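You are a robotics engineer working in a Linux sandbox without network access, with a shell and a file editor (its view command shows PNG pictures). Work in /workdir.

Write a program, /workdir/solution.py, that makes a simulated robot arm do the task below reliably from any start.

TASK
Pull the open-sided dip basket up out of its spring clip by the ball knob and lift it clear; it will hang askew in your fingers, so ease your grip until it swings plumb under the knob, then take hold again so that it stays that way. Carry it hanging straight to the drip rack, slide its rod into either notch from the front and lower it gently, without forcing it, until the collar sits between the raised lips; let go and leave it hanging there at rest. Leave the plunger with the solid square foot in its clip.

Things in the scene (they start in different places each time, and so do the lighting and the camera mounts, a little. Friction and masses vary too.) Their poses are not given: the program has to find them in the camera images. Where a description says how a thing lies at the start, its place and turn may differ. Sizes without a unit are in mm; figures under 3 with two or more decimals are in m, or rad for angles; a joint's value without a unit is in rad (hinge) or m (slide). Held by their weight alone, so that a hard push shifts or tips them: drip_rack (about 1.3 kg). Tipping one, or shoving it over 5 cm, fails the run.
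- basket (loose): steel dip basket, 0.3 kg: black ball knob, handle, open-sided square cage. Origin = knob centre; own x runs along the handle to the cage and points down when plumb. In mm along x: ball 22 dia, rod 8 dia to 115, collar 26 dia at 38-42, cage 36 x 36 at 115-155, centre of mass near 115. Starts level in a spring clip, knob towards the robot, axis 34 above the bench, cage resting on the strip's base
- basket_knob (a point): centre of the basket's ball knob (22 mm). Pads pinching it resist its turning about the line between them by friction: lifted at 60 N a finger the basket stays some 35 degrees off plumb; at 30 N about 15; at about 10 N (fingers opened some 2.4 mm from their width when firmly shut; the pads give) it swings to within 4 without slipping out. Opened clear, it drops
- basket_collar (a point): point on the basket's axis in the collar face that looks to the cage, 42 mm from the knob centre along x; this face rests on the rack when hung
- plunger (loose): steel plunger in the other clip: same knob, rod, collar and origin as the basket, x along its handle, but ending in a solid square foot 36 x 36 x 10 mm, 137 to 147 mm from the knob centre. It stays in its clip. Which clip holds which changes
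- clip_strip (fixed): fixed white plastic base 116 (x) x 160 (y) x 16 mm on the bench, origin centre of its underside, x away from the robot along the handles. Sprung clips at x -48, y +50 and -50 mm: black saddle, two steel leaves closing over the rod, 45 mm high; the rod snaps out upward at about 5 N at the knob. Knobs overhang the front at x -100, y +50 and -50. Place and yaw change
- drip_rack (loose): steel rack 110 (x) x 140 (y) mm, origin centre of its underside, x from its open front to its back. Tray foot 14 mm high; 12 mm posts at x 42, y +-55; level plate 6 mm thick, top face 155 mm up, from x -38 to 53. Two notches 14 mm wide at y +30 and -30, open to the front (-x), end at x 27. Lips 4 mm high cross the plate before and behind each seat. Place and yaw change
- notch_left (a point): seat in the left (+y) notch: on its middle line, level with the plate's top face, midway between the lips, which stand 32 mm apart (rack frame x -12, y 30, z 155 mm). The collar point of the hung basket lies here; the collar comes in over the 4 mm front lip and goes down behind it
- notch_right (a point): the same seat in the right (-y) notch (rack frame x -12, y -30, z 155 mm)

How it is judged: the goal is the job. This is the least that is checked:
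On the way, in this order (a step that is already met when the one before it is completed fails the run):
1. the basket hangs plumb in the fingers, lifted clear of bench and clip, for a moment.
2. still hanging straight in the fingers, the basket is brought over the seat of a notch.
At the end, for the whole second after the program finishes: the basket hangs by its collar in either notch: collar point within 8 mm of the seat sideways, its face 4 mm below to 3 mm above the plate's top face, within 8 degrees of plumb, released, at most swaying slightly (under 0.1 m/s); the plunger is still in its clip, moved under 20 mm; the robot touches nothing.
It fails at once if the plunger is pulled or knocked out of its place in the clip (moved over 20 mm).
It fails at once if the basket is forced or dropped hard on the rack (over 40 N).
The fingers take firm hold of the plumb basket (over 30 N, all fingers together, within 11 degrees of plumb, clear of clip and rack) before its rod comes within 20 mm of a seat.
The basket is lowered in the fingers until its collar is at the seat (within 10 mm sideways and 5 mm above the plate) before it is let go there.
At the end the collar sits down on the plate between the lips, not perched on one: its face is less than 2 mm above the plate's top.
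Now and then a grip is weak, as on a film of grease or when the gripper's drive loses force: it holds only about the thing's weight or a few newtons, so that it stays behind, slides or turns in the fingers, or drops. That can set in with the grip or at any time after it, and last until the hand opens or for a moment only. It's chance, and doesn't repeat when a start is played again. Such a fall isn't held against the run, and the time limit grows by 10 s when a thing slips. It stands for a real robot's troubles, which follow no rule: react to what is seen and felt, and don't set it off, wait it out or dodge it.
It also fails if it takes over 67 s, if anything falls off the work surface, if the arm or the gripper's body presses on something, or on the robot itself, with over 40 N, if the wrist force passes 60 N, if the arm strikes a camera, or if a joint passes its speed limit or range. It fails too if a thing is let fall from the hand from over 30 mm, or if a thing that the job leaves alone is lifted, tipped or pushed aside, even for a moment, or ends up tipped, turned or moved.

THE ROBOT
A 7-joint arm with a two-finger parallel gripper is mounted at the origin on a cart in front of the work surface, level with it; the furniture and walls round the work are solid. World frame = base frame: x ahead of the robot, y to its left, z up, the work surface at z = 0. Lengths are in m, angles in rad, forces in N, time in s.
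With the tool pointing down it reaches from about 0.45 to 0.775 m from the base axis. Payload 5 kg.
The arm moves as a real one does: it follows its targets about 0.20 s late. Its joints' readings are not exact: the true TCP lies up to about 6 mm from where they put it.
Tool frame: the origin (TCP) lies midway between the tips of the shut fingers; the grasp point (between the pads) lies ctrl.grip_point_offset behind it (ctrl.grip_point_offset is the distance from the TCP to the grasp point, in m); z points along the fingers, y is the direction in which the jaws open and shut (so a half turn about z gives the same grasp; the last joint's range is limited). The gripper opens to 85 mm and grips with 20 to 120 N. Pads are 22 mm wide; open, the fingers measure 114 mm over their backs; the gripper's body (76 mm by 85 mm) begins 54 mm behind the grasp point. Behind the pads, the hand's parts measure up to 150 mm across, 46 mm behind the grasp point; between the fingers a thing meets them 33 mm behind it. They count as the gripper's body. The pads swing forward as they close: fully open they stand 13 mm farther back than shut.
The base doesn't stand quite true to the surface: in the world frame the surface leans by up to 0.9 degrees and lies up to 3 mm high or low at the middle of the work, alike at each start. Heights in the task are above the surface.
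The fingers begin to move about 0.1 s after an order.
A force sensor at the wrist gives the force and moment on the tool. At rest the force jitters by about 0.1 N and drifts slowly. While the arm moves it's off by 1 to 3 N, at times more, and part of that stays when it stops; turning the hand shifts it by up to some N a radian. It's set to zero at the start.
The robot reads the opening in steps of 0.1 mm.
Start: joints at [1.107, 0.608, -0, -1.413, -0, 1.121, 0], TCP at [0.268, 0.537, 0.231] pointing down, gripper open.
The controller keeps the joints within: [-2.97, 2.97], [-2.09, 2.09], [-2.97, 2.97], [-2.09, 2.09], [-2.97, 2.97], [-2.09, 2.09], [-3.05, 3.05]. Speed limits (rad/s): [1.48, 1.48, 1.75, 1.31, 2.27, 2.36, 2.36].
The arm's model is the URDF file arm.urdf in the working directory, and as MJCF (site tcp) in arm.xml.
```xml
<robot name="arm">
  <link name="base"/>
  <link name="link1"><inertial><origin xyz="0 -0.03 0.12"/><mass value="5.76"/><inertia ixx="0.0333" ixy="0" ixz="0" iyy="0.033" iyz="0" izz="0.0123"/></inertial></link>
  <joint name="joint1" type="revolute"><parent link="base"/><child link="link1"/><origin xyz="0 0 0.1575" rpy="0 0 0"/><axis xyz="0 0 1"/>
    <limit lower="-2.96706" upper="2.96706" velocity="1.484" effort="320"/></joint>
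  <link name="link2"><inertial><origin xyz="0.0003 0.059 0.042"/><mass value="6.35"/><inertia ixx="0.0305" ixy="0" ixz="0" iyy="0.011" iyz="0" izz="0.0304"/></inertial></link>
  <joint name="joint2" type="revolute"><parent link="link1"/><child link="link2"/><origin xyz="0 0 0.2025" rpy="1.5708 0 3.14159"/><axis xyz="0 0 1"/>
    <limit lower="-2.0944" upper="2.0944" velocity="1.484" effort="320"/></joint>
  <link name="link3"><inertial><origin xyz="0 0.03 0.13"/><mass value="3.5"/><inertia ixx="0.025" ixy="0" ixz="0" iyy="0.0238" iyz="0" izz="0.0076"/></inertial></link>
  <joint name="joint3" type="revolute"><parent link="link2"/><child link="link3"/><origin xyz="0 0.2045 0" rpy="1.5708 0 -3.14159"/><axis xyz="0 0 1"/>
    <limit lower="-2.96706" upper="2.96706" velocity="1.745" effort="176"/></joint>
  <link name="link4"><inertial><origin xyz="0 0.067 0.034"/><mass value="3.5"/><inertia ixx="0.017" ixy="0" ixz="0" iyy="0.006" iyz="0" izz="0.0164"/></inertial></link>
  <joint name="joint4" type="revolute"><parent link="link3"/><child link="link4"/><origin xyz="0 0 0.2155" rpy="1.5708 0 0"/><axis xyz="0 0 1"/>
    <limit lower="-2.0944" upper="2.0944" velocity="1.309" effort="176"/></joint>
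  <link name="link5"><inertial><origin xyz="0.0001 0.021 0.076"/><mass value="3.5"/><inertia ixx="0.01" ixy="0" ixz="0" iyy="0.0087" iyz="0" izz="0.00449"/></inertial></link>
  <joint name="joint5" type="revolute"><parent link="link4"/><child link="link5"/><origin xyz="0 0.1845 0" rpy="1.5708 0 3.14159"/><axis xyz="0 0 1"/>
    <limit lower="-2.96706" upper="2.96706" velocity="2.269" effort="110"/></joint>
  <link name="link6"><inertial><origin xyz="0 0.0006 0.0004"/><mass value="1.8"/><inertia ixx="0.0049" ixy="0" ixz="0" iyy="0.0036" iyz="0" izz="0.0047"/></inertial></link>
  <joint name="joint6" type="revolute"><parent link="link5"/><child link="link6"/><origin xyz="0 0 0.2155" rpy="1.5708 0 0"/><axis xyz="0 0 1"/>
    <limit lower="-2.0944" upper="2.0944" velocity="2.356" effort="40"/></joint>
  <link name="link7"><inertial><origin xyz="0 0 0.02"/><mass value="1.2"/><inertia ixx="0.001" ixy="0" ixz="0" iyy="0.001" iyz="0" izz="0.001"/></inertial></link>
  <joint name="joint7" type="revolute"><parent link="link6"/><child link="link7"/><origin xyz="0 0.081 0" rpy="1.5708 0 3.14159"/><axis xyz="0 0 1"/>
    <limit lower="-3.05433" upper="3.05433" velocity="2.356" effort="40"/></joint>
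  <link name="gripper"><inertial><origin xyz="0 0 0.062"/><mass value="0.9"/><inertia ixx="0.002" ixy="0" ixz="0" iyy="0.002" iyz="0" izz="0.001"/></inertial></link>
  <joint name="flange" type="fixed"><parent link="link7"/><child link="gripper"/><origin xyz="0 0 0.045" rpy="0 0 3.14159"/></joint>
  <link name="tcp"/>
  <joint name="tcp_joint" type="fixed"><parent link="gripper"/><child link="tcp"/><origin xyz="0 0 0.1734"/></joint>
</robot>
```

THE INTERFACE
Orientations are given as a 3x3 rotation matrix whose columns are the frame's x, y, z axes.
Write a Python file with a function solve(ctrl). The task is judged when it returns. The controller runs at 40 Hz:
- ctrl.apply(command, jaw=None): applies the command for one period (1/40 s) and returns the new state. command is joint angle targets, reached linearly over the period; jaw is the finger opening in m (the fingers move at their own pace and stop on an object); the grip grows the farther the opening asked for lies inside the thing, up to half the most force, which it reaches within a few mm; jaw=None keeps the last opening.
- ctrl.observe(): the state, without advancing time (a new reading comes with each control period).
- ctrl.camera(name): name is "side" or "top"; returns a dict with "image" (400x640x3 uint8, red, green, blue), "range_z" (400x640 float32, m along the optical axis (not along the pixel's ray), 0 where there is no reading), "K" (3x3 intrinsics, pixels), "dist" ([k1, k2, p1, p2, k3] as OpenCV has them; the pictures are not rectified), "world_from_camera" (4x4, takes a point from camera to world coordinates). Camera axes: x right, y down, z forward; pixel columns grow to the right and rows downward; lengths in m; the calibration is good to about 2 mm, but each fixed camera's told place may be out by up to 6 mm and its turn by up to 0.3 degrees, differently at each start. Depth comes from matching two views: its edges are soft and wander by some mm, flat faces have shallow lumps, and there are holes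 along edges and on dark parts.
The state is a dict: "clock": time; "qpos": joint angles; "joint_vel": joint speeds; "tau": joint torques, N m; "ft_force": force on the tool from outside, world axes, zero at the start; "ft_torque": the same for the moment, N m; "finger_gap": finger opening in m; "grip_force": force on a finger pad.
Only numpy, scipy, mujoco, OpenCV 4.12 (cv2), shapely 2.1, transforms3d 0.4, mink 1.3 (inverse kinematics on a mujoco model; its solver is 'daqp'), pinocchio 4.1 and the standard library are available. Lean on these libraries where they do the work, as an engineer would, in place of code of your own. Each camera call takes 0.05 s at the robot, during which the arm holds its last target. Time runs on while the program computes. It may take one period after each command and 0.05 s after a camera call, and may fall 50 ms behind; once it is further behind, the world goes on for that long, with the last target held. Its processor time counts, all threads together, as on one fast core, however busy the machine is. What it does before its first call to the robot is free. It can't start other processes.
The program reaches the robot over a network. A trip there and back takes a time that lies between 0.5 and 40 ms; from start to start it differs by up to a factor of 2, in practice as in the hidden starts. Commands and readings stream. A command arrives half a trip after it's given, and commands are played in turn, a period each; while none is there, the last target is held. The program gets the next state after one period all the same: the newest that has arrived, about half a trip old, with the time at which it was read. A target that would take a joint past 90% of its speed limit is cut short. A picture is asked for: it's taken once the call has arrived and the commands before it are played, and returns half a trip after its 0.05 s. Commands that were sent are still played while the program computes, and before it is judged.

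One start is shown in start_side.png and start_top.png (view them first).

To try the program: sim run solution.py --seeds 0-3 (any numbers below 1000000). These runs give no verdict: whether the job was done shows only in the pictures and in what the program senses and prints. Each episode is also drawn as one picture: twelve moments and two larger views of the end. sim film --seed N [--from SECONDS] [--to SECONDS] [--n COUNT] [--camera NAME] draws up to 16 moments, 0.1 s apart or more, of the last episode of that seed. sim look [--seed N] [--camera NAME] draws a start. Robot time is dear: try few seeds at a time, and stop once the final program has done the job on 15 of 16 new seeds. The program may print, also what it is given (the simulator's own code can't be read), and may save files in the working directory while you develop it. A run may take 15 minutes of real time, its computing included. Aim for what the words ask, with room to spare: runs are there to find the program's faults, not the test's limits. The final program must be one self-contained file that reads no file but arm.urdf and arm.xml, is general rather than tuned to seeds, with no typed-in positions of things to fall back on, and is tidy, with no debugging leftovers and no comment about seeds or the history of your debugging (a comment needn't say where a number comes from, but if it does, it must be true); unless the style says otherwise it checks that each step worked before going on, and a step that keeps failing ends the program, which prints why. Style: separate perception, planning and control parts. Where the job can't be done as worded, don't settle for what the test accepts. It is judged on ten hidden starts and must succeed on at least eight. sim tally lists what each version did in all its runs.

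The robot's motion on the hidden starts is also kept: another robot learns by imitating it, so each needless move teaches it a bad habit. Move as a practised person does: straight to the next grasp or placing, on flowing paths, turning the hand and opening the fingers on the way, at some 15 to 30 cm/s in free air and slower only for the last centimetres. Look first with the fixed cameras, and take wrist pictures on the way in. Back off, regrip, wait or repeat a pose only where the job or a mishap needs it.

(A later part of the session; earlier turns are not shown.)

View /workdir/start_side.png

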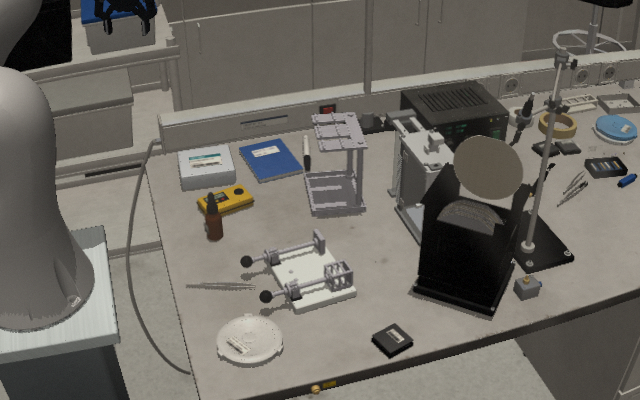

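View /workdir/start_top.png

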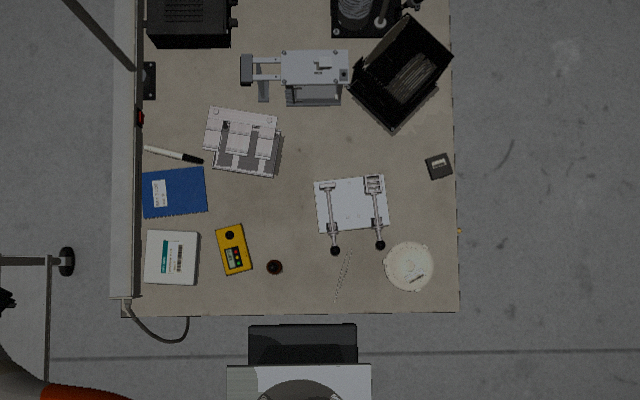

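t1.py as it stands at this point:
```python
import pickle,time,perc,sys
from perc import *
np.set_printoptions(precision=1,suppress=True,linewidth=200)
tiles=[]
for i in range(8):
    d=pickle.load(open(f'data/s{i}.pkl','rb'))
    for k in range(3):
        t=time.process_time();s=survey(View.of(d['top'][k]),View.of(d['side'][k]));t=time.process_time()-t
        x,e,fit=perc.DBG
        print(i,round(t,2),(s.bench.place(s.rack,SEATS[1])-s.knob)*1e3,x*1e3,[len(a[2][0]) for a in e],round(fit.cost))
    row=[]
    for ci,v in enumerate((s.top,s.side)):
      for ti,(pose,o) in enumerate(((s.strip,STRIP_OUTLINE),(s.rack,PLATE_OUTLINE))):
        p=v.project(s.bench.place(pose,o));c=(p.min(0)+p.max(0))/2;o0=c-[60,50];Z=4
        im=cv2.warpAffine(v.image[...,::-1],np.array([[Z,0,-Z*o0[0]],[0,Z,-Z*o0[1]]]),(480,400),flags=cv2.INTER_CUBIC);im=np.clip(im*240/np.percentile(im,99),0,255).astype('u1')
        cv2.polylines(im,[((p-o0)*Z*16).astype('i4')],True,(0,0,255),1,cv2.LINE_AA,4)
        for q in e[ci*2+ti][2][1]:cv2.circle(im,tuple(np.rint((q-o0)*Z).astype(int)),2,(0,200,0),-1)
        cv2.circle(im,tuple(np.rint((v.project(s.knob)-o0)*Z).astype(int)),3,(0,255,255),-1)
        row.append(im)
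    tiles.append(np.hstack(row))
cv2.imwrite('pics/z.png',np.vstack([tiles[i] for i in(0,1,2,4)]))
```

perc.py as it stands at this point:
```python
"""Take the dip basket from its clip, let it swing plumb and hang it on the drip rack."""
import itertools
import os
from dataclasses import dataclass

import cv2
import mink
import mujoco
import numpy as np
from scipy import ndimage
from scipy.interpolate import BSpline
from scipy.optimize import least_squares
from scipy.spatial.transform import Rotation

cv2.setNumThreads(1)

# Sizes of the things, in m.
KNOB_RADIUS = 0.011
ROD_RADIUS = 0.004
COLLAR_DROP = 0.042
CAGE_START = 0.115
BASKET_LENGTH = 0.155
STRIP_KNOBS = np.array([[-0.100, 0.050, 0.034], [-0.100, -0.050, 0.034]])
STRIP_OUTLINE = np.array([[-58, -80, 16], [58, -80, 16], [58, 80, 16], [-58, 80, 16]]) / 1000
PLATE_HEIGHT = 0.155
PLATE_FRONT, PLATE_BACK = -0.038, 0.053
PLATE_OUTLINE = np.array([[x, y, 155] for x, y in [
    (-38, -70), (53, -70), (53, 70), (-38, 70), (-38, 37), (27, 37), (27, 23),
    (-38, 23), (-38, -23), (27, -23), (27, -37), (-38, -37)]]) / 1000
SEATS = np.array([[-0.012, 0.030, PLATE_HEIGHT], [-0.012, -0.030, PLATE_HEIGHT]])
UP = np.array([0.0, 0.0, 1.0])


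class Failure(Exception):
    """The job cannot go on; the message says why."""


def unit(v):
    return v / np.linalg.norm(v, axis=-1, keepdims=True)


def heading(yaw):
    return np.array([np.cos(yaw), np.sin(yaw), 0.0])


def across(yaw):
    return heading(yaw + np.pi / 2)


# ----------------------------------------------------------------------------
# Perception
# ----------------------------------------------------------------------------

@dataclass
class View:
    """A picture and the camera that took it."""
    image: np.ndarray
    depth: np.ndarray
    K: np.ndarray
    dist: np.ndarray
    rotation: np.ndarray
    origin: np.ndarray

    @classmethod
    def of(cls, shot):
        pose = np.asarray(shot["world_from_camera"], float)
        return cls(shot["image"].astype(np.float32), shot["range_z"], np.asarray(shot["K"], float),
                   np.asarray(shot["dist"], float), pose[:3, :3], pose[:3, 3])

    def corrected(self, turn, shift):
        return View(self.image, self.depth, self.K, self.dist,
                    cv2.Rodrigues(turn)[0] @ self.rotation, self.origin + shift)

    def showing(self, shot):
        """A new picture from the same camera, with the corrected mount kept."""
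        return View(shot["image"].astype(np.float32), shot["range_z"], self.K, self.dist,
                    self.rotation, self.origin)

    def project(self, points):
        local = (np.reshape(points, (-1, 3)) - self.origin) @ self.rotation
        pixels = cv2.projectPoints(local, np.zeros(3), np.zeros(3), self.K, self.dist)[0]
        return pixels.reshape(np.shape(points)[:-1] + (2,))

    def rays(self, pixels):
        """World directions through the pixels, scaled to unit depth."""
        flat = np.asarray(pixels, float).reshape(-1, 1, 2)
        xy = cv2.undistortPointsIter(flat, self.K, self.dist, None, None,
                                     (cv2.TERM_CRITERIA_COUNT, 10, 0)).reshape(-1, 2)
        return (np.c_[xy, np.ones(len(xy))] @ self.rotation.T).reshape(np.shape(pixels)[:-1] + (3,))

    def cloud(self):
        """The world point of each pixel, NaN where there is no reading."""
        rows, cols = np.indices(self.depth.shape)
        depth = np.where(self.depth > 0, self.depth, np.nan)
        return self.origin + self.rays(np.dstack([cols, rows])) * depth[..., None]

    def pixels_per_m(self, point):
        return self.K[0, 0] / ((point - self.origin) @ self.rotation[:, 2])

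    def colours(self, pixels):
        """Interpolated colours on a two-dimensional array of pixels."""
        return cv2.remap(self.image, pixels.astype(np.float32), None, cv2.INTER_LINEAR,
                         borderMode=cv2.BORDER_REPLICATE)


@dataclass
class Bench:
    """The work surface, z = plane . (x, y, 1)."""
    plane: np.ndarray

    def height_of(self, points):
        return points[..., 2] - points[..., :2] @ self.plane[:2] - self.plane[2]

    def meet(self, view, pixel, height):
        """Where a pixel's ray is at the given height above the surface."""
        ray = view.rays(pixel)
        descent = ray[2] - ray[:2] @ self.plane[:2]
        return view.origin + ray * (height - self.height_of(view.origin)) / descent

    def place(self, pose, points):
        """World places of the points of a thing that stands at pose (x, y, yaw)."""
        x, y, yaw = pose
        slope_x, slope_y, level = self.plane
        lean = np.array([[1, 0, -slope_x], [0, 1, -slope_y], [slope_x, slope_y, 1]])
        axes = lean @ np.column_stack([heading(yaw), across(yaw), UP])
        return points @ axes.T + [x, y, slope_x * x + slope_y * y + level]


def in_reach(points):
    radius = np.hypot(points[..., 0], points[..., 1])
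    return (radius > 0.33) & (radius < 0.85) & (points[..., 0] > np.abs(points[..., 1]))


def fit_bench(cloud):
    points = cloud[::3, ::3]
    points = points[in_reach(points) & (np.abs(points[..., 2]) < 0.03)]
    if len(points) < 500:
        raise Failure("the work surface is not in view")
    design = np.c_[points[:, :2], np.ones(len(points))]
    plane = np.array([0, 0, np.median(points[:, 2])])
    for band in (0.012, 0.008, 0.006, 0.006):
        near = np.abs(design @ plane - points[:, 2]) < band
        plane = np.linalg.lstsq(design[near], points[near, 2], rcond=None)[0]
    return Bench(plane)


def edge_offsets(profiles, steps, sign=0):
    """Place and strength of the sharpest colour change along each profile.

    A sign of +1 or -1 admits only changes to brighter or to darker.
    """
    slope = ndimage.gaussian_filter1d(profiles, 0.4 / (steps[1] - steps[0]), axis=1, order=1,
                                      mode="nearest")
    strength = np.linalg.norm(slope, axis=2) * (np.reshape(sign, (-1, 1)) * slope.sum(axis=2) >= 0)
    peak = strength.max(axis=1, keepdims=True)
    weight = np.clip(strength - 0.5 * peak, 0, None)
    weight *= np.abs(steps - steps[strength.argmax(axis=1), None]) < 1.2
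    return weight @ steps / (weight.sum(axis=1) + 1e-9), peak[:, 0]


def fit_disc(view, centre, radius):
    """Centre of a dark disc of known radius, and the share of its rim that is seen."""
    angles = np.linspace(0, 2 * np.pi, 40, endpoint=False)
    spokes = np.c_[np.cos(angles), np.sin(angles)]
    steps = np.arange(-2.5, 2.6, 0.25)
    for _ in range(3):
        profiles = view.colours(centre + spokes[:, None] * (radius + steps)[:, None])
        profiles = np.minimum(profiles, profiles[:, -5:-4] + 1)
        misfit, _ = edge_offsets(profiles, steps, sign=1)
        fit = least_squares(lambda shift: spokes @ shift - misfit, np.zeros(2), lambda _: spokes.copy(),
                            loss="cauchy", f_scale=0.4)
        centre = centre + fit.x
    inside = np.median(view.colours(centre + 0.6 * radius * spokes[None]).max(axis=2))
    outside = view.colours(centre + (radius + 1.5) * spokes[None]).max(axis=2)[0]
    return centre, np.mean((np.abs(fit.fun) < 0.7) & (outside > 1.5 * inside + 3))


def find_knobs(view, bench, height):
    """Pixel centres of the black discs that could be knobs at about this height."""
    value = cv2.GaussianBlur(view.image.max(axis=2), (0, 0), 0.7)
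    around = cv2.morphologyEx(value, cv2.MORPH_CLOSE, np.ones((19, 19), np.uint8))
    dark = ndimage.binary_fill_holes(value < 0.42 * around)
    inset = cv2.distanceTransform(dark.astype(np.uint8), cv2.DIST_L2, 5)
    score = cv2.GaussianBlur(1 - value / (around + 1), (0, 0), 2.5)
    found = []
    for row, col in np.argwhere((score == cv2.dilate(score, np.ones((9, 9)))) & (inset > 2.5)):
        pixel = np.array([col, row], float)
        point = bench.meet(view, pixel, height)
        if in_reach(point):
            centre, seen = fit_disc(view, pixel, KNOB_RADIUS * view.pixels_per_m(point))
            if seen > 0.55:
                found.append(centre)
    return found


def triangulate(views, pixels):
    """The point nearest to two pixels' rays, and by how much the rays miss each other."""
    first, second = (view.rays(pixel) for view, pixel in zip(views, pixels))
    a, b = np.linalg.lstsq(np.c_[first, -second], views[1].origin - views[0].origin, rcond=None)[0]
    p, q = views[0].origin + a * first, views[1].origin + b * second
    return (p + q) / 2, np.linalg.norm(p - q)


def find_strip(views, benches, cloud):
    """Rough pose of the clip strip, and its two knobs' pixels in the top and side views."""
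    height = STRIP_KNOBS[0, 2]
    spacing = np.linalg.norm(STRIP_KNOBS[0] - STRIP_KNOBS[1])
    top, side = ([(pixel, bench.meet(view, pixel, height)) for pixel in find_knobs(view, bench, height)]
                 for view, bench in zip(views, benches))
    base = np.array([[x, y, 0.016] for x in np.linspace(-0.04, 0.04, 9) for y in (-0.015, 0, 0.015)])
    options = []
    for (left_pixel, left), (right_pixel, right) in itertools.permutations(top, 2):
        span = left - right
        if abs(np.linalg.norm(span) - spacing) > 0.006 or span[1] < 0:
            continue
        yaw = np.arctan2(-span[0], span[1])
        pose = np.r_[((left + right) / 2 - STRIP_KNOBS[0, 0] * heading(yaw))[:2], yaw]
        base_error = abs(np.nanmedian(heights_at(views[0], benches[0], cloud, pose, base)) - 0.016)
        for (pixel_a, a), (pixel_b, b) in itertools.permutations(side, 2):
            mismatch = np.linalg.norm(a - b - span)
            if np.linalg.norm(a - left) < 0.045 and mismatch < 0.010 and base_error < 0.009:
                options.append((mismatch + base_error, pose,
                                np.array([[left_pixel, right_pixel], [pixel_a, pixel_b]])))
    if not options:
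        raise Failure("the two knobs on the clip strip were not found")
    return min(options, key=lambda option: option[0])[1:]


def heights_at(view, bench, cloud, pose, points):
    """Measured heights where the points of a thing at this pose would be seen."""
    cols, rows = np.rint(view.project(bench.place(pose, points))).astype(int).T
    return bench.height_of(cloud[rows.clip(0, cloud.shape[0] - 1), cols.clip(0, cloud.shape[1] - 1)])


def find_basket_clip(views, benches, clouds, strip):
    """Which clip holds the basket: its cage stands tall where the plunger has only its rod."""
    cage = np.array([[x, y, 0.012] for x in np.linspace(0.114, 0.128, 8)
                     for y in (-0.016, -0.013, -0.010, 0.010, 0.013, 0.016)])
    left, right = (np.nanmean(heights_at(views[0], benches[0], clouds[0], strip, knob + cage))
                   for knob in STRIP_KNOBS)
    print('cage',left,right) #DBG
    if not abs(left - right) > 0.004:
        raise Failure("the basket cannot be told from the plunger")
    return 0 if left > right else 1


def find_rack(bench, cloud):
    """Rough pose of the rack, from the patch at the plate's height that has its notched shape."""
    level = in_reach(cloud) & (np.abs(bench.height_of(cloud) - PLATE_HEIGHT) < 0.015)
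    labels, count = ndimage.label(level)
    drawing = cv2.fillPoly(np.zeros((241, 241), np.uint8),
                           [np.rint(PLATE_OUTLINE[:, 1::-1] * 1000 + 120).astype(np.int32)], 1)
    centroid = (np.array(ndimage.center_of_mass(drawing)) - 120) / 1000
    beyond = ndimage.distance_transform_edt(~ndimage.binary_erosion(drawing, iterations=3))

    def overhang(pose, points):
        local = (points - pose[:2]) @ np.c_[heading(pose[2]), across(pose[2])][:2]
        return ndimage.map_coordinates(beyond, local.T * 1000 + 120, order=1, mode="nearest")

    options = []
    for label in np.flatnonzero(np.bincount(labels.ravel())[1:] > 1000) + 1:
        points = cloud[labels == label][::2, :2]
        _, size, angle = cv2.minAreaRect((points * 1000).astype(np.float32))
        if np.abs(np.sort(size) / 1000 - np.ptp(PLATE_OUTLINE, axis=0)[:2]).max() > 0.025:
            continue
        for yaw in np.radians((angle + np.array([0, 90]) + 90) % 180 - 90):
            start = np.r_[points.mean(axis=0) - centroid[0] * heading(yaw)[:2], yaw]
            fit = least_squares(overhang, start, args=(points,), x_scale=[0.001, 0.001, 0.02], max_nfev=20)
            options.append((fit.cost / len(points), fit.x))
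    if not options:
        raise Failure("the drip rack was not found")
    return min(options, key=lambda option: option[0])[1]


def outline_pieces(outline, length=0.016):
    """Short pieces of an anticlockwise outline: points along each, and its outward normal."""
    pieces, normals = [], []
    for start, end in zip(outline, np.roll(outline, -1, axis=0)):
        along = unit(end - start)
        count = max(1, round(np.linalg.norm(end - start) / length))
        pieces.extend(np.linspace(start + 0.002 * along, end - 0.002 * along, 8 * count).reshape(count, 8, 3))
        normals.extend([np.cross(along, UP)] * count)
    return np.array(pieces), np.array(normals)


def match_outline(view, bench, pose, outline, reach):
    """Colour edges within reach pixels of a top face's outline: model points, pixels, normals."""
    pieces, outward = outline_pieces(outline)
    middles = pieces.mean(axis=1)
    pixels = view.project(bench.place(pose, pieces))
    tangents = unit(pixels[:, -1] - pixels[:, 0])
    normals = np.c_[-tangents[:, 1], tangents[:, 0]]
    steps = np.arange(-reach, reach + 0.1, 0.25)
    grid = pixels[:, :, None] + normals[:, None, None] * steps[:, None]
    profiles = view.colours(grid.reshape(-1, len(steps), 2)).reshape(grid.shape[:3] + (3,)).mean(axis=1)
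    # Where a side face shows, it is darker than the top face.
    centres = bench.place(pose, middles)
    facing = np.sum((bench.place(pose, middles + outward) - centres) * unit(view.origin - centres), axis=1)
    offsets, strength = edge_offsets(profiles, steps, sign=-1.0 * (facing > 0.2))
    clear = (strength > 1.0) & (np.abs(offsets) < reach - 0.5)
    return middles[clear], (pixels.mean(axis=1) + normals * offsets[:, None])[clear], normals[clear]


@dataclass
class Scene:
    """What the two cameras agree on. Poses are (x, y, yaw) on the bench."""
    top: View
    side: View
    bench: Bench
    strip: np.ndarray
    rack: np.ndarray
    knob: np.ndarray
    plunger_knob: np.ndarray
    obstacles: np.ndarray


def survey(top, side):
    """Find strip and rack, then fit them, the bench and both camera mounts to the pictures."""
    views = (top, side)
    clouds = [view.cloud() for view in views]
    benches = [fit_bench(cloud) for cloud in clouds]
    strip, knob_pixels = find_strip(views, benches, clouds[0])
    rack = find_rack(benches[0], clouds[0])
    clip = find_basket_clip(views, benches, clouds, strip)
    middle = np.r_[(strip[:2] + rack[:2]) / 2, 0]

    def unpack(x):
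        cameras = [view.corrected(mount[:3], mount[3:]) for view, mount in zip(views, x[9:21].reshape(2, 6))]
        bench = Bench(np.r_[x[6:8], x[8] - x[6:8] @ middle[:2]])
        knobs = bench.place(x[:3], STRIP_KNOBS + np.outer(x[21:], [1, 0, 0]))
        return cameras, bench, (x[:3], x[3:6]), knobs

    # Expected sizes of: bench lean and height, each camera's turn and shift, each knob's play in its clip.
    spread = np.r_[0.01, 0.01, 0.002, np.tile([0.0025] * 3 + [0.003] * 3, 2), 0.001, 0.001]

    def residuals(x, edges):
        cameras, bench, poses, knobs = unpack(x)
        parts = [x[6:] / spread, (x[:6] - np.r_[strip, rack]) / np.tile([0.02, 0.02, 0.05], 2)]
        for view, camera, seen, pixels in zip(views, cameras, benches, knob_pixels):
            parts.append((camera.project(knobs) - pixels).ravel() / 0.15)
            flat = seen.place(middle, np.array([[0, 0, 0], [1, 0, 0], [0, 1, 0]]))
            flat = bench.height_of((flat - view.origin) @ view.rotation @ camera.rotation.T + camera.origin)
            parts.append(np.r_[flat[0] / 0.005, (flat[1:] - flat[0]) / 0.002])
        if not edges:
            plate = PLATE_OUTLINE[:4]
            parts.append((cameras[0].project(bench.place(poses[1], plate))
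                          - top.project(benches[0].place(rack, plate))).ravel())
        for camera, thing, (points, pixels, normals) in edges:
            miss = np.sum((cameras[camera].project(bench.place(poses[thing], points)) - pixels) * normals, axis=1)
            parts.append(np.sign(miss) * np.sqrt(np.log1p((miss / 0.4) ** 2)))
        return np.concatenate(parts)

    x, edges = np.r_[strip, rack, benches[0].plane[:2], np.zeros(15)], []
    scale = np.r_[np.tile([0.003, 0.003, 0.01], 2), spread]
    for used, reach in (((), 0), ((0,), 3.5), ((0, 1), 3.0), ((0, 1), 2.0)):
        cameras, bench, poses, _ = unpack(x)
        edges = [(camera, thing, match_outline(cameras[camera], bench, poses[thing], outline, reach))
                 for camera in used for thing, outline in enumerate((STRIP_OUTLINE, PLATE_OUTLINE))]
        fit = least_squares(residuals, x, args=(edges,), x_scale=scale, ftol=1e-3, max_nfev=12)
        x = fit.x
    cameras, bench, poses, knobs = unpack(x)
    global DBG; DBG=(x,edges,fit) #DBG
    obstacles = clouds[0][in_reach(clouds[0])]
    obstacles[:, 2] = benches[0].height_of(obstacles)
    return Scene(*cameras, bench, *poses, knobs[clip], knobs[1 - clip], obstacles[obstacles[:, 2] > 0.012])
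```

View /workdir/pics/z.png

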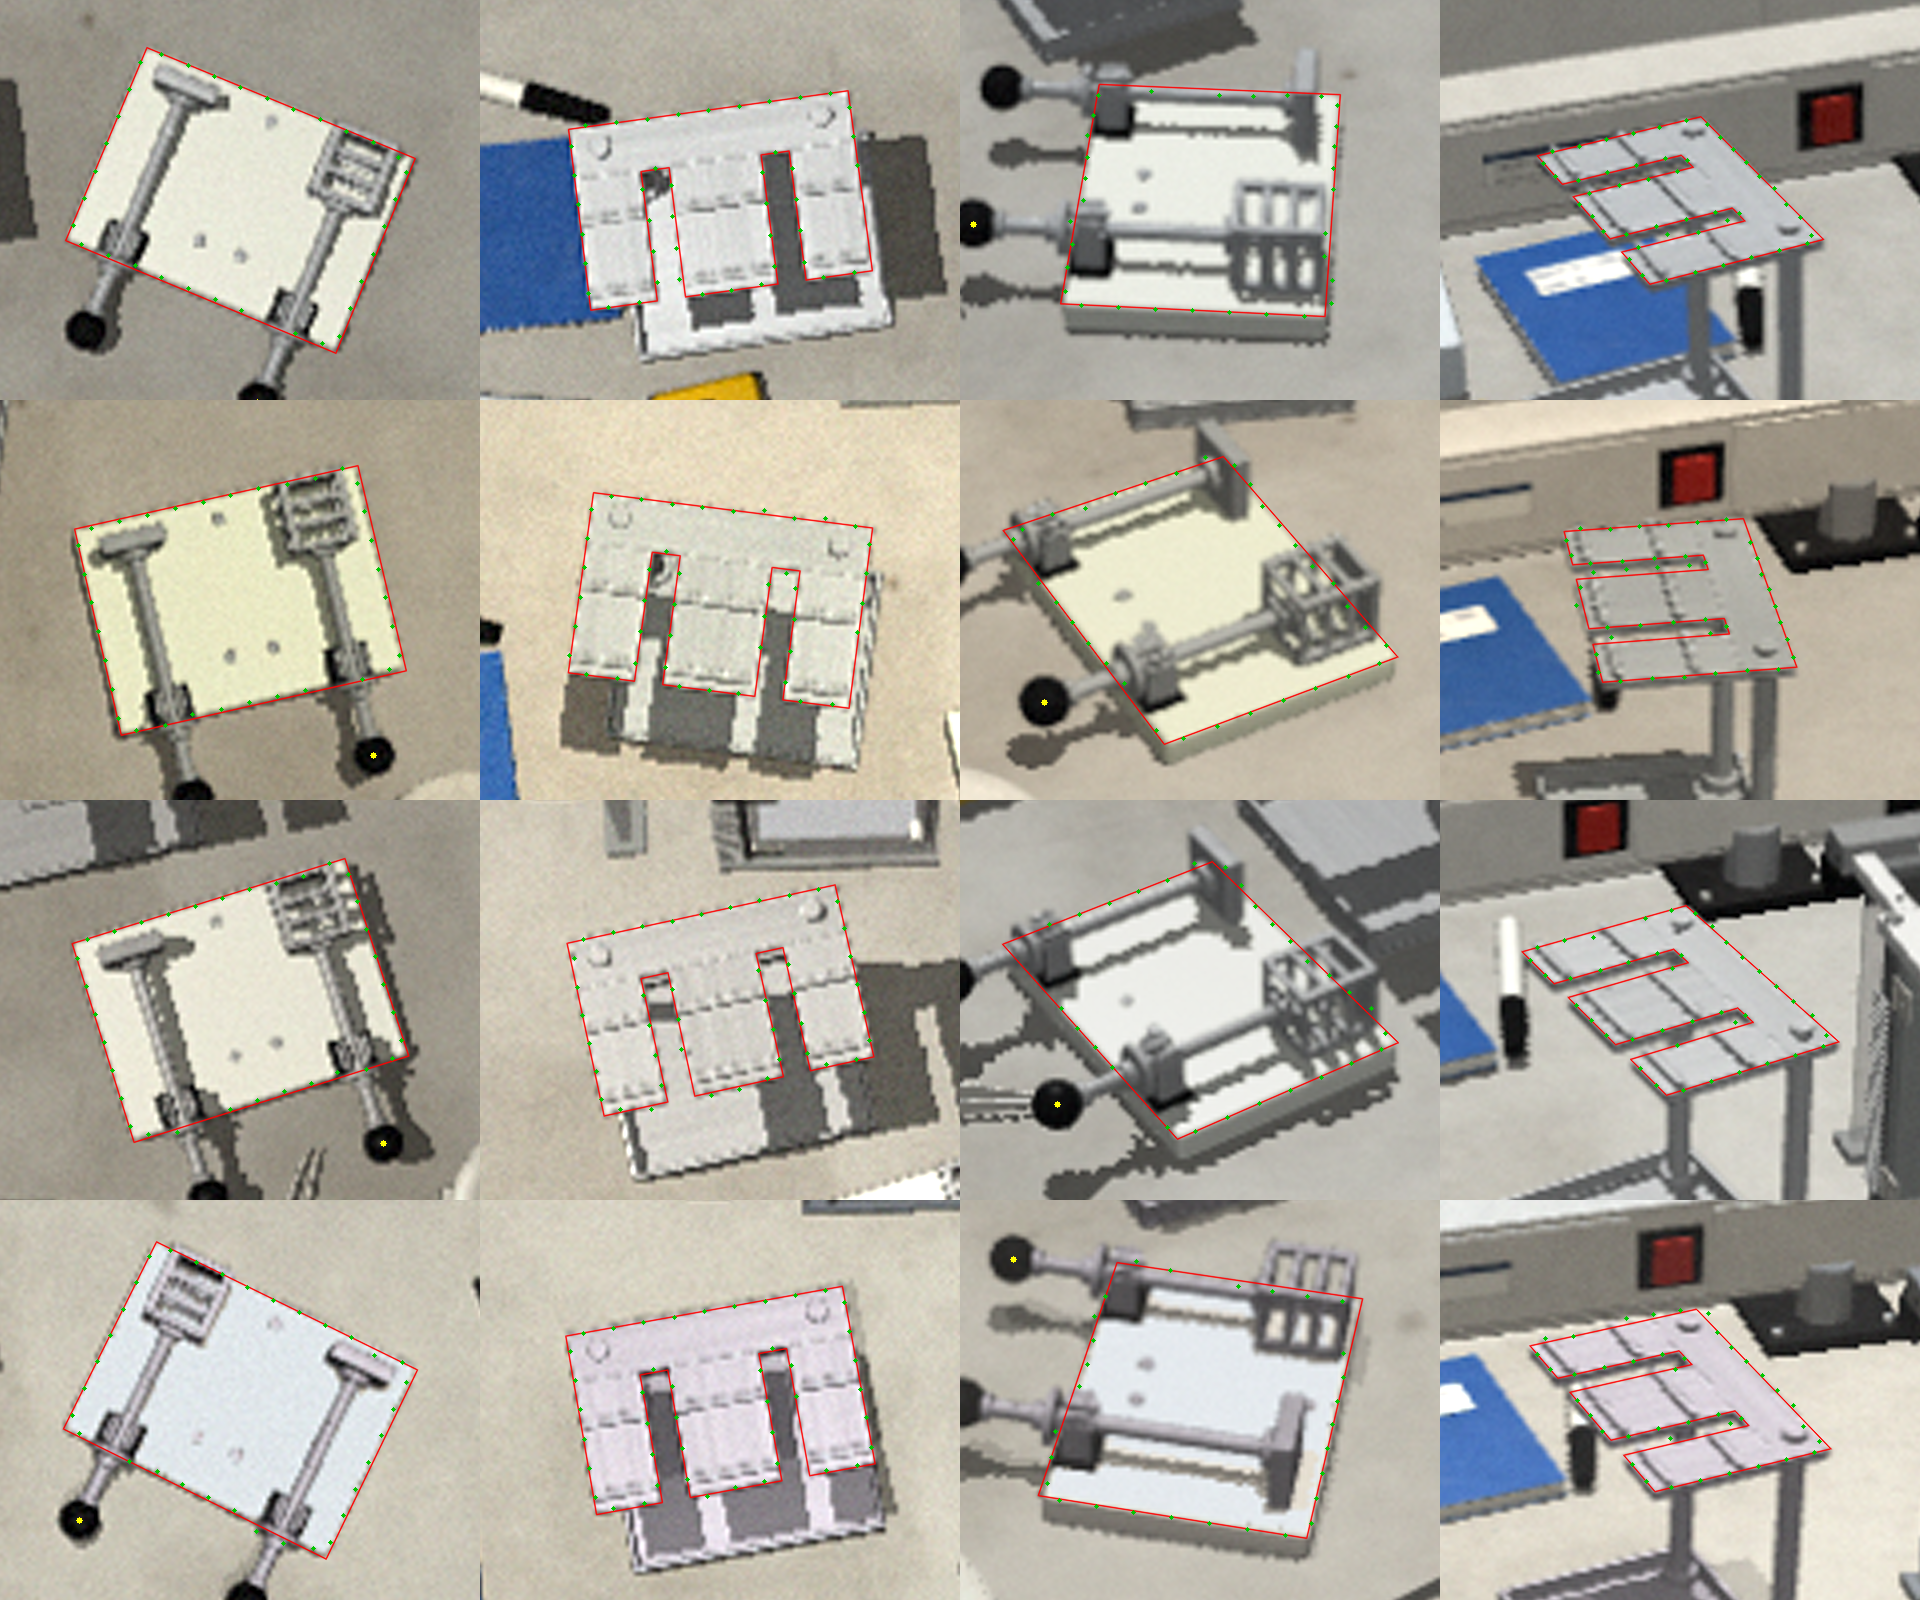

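```bash
cd /workdir; python - <<'E'
s=open('perc.py').read()
s=s.replace('''model points, pixels, normals."""''','''

    Returns the model's points and outward directions, and the edges' pixels and normals.
    """''').replace("outline: \n\n    Returns","outline.\n\n    Returns")
s=s.replace('''    return middles[clear], (pixels.mean(axis=1) + normals * offsets[:, None])[clear], normals[clear]''','''    found = pixels.mean(axis=1) + normals * offsets[:, None]
    return middles[clear], outward[clear], found[clear], normals[clear]''')
s=s.replace("x[21:], [1","x[21:23], [1")
s=s.replace('''each camera's turn and shift, each knob's play in its clip.
''','''each camera's turn and shift, each knob's play
    # in its clip, and how far inside its outline each thing's edges appear.
''').replace("2), 0.001, 0.001]","2), [0.001] * 4]")
s=s.replace('''(points, pixels, normals) in edges:
            miss = np.sum((cameras[camera].project(bench.place(poses[thing], points)) - pixels) * normals, axis=1)''','''(points, outward, pixels, normals) in edges:
            points = bench.place(poses[thing], points - x[23 + thing] * outward)
            miss = np.sum((cameras[camera].project(points) - pixels) * normals, axis=1)''').replace("np.zeros(15)","np.zeros(17)")
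open('perc.py','w').write(s)
E
OMP_NUM_THREADS=1 python t1.py | grep -v cage | awk 'NR%3==1'
cat > ctl.py <<'E'


# ----------------------------------------------------------------------------
# Planning
# ----------------------------------------------------------------------------

PERIOD = 1 / 40


def hand_down(yaw, pitch=0.0):
    """The tool pointing down with its jaws across the heading, pitched about the jaw line."""
    return Rotation.from_euler("ZY", [yaw, np.pi + pitch]).as_matrix()


def smoothstep(u):
    u = np.clip(u, 0, 1)
    return u * u * (3 - 2 * u)


def plan_path(corners, speed, start_speed=None, end_speed=None, slow_length=0.02, acceleration=0.6):
    """One point per period on a curve that rounds off the corners, and the share travelled."""
    corners = np.asarray(corners)
    degree = min(2, len(corners) - 1)
    knots = np.r_[[0] * degree, np.linspace(0, 1, len(corners) - degree + 1), [1] * degree]
    points = BSpline(knots, corners, degree)(np.linspace(0, 1, 300))
    pieces = np.diff(points, axis=0)
    lengths = np.linalg.norm(pieces, axis=1) + 1e-9
    travelled = np.r_[0, np.cumsum(lengths)]
    bend = np.linalg.norm(np.diff(pieces / lengths[:, None], axis=0), axis=1) / lengths[1:]
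    pace = np.r_[0, np.minimum(speed, np.sqrt(acceleration / (bend + 1e-9))), 0]
    for limit, distance in ((start_speed, travelled), (end_speed, travelled[-1] - travelled)):
        if limit:
            pace = np.where(distance < slow_length, np.minimum(pace, limit), pace)
    pace = np.sqrt(np.min(pace ** 2 + 2 * acceleration * np.abs(travelled - travelled[:, None]), axis=1))
    times = np.r_[0, np.cumsum(2 * lengths / (pace[1:] + pace[:-1]))]
    reached = np.interp(np.arange(-PERIOD, times[-1] + 3 * PERIOD, PERIOD), times, travelled)
    reached = ndimage.uniform_filter1d(reached, 5, mode="nearest")
    return np.column_stack([np.interp(reached, travelled, axis) for axis in points.T]), reached / travelled[-1]


# ----------------------------------------------------------------------------
# Control
# ----------------------------------------------------------------------------

class Arm:
    """Streams poses of the grasp point to the robot and keeps its readings."""

    def __init__(self, ctrl):
        beside = os.path.join(os.path.dirname(os.path.abspath(__file__)), "arm.xml")
        self.model = mujoco.MjModel.from_xml_path(beside if os.path.exists(beside) else "arm.xml")
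        self.model.site("tcp").pos[2] -= ctrl.grip_point_offset
        self.data = mujoco.MjData(self.model)
        self.configuration = mink.Configuration(self.model)
        self.reach = mink.FrameTask("tcp", "site", position_cost=1.0, orientation_cost=0.3)
        self.elbow_up = mink.PostureTask(self.model, cost=np.array([0, 0, 0.05, 0, 0, 0, 0]))
        self.elbow_up.set_target(np.zeros(7))
        self.limits = [mink.ConfigurationLimit(self.model)]
        self.ctrl = ctrl
        self.states = [ctrl.observe()]
        self.configuration.update(np.array(self.state["qpos"]))
        self.target, self.orientation = self.pose()
        self.jaw = min(self.state["finger_gap"], 0.085)

    @property
    def state(self):
        return self.states[-1]

    def pose(self):
        """Place and orientation of the grasp point, by the joint readings."""
        self.data.qpos[:] = self.state["qpos"]
        mujoco.mj_kinematics(self.model, self.data)
        site = self.data.site("tcp")
        return site.xpos.copy(), site.xmat.reshape(3, 3).copy()

    def mean(self, key, count=4):
        return np.mean([state[key] for state in self.states[-count:]], axis=0)

    def step(self):
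        """Send the present target for one period."""
        self.reach.set_target(mink.SE3.from_rotation_and_translation(
            mink.SO3.from_matrix(self.orientation), self.target))
        for _ in range(2):
            velocity = mink.solve_ik(self.configuration, [self.reach, self.elbow_up], PERIOD, "daqp",
                                     damping=1e-6, limits=self.limits)
            self.configuration.integrate_inplace(velocity, PERIOD)
        self.states.append(self.ctrl.apply(self.configuration.q, jaw=self.jaw))

    def hold(self, seconds, until=None):
        """Keep the target; returns True as soon as until() does."""
        for _ in range(round(seconds / PERIOD)):
            self.step()
            if until and until():
                return True
        return False

    def move(self, corners, speed, orientation=None, jaw=None, until=None, **timing):
        """Follow a path, turning the hand and setting the jaws on the way; True if until() stops it."""
        points, shares = plan_path([self.target, *corners], speed, **timing)
        first_orientation, first_jaw = self.orientation, self.jaw
        turn = np.zeros(3) if orientation is None else Rotation.from_matrix(
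            orientation @ first_orientation.T).as_rotvec()
        for point, blend in zip(points, smoothstep(shares / 0.9)):
            self.target = point
            self.orientation = Rotation.from_rotvec(blend * turn).as_matrix() @ first_orientation
            if jaw is not None:
                self.jaw = first_jaw + blend * (jaw - first_jaw)
            self.step()
            if until and until():
                return True
        return False
E
cat > e1.py <<'E'

def solve(ctrl):
    import pickle
    np.set_printoptions(precision=4,suppress=True)
    arm=Arm(ctrl);L={'shots':[],'marks':[]}
    L['top'],L['side']=ctrl.camera('top'),ctrl.camera('side')
    s=survey(View.of(L['top']),View.of(L['side']))
    def snap(n):
        arm.hold(.5);L['shots'].append((n,ctrl.camera('side'),ctrl.camera('top'),arm.pose()));L['marks'].append((n,len(arm.states)))
        print(n,arm.state['clock'],arm.pose()[0]-arm.target)
    yaw=s.strip[2];k=s.knob;p=arm.target
    arm.move([np.r_[.42,.25,.27],np.r_[k[:2],.25],k+.05*UP],.3,hand_down(yaw),.05);snap('above')
    arm.move([k],.1);snap('at')
    for j in np.arange(.05,.01,-.0006):arm.jaw=j;arm.step()
    snap('shut')
    h=heading(yaw)
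    arm.move([k+.07*UP+.005*h,k+.13*UP+.06*h,k+.196*UP+.06*h],.2,start_speed=.05);snap('lifted')
    g=arm.state['finger_gap'];print(g)
    for j in np.arange(g-.004,g+.004,.00005):
        arm.jaw=j;arm.step()
        if arm.state['grip_force']<12:break
    snap('eased')
    arm.jaw=.01;snap('firm')
    seat=s.bench.place(s.rack,SEATS[1]);h=heading(s.rack[2])
    arm.move([seat-.09*h+.07*UP,seat-.045*h+.065*UP],.2,hand_down(s.rack[2]));snap('front')
    f0=arm.mean('ft_force')
    print(arm.move([seat+.055*UP],.03,until=lambda:np.linalg.norm(arm.mean('ft_force',2)-f0)>3));snap('in')
    f0=arm.mean('ft_force')
    print(arm.move([seat+.035*UP],.012,until=lambda:(arm.mean('ft_force',2)-f0)[2]>2));print(arm.pose()[0]-seat);arm.target=arm.pose()[0];snap('down')
    arm.jaw=.05;snap('open')
    arm.move([arm.target+.07*UP],.2);snap('end')
    L['states']=arm.states
    pickle.dump(L,open('/workdir/data/e_%d.pkl'%(L['top']['world_from_camera'][0,3]*1e6),'wb'))
E
cat perc.py ctl.py e1.py > exp.py; sim run exp.py --seeds 2,4; ls data pics
```

```text
0 0.86 [108.7 196.1 119.6] [ 528.4  -88.  -390.6  533.4  130.4  143.4   -0.2   -6.9   -1.4    1.6    1.1    0.3   -0.9    0.5   -0.1    1.4   -1.5   -1.2    1.    -0.6    3.2    0.     0.2    1.2    0.4] [32, 43, 33, 46] 37
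seed 2: ran (24.88 s, 0.37 s of it while the program computed)
  peaks (forces smoothed over 0.04 s; joint_speed as a share of its limit): {'wrist_N': 17.13, 'joint_speed': 0.9}
  printed:
    cage 0.017562732347850805 0.03365026622068275
    above 4.3833 [-0.0008  0.0051 -0.0066]
    at 5.8417 [-0.0016  0.0035 -0.0043]
    shut 8.2 [-0.0015  0.0033 -0.0043]
    lifted 10.6333 [ 0.0035  0.008  -0.0088]
    0.018981
    eased 14.3667 [ 0.0036  0.0081 -0.0086]
    firm 15.0583 [ 0.0036  0.008  -0.0086]
    front 16.9917 [-0.0002  0.0043 -0.0021]
    True
    in 18.475 [-0.0007  0.004  -0.0019]
    True
    [-0.01    0.0019  0.0432]
    down 21.2083 [-0.0004  0.0032 -0.0012]
    open 21.8917 [-0.0005  0.0037 -0.0015]
    end 23.3833 [-0.0002  0.0049 -0.0019]
seed 4: ran (23.69 s, 0.38 s of it while the program computed)
  peaks (forces smoothed over 0.04 s; joint_speed as a share of its limit): {'wrist_N': 16.29, 'joint_speed': 0.7}
  printed:
    cage 0.03506008069975766 0.019448481687188032
    above 4.1667 [0.     0.     0.0002]
    at 5.625 [-0.     -0.      0.0001]
    shut 7.9833 [-0.0001 -0.      0.    ]
    lifted 10.4167 [-0.0002  0.     -0.0003]
    0.018759
    eased 14.225 [-0.0001  0.     -0.0002]
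    firm 14.9167 [-0.0001  0.     -0.0001]
    front 16.725 [-0.0002  0.0029 -0.0011]
    True
    in 18.2083 [-0.0004  0.0025 -0.0009]
    True
    [-0.017  -0.0001  0.0521]
    down 20.0167 [ 0.0002  0.002  -0.0003]
    open 20.7 [-0.0002  0.0025 -0.0008]
    end 22.1917 [ 0.      0.0036 -0.001 ]
seed 2 drawn, picture: /workdir/pics/film_10_2.png
seed 4 drawn, picture: /workdir/pics/film_10_4.png
2 run
data:
e_375527.pkl
e_391640.pkl
s0.pkl
s1.pkl
s2.pkl
s3.pkl
s4.pkl
s5.pkl
s6.pkl
s7.pkl

pics:
film_10_2.png
film_10_4.png
side.png
top.png
z.png
Traceback (most recent call last):
  File "/workdir/t1.py", line 17, in <module>
    for q in e[ci*2+ti][2][1]:cv2.circle(im,tuple(np.rint((q-o0)*Z).astype(int)),2,(0,200,0),-1)
                                                           ~^~~
ValueError: operands could not be broadcast together with shapes (3,) (2,)
```

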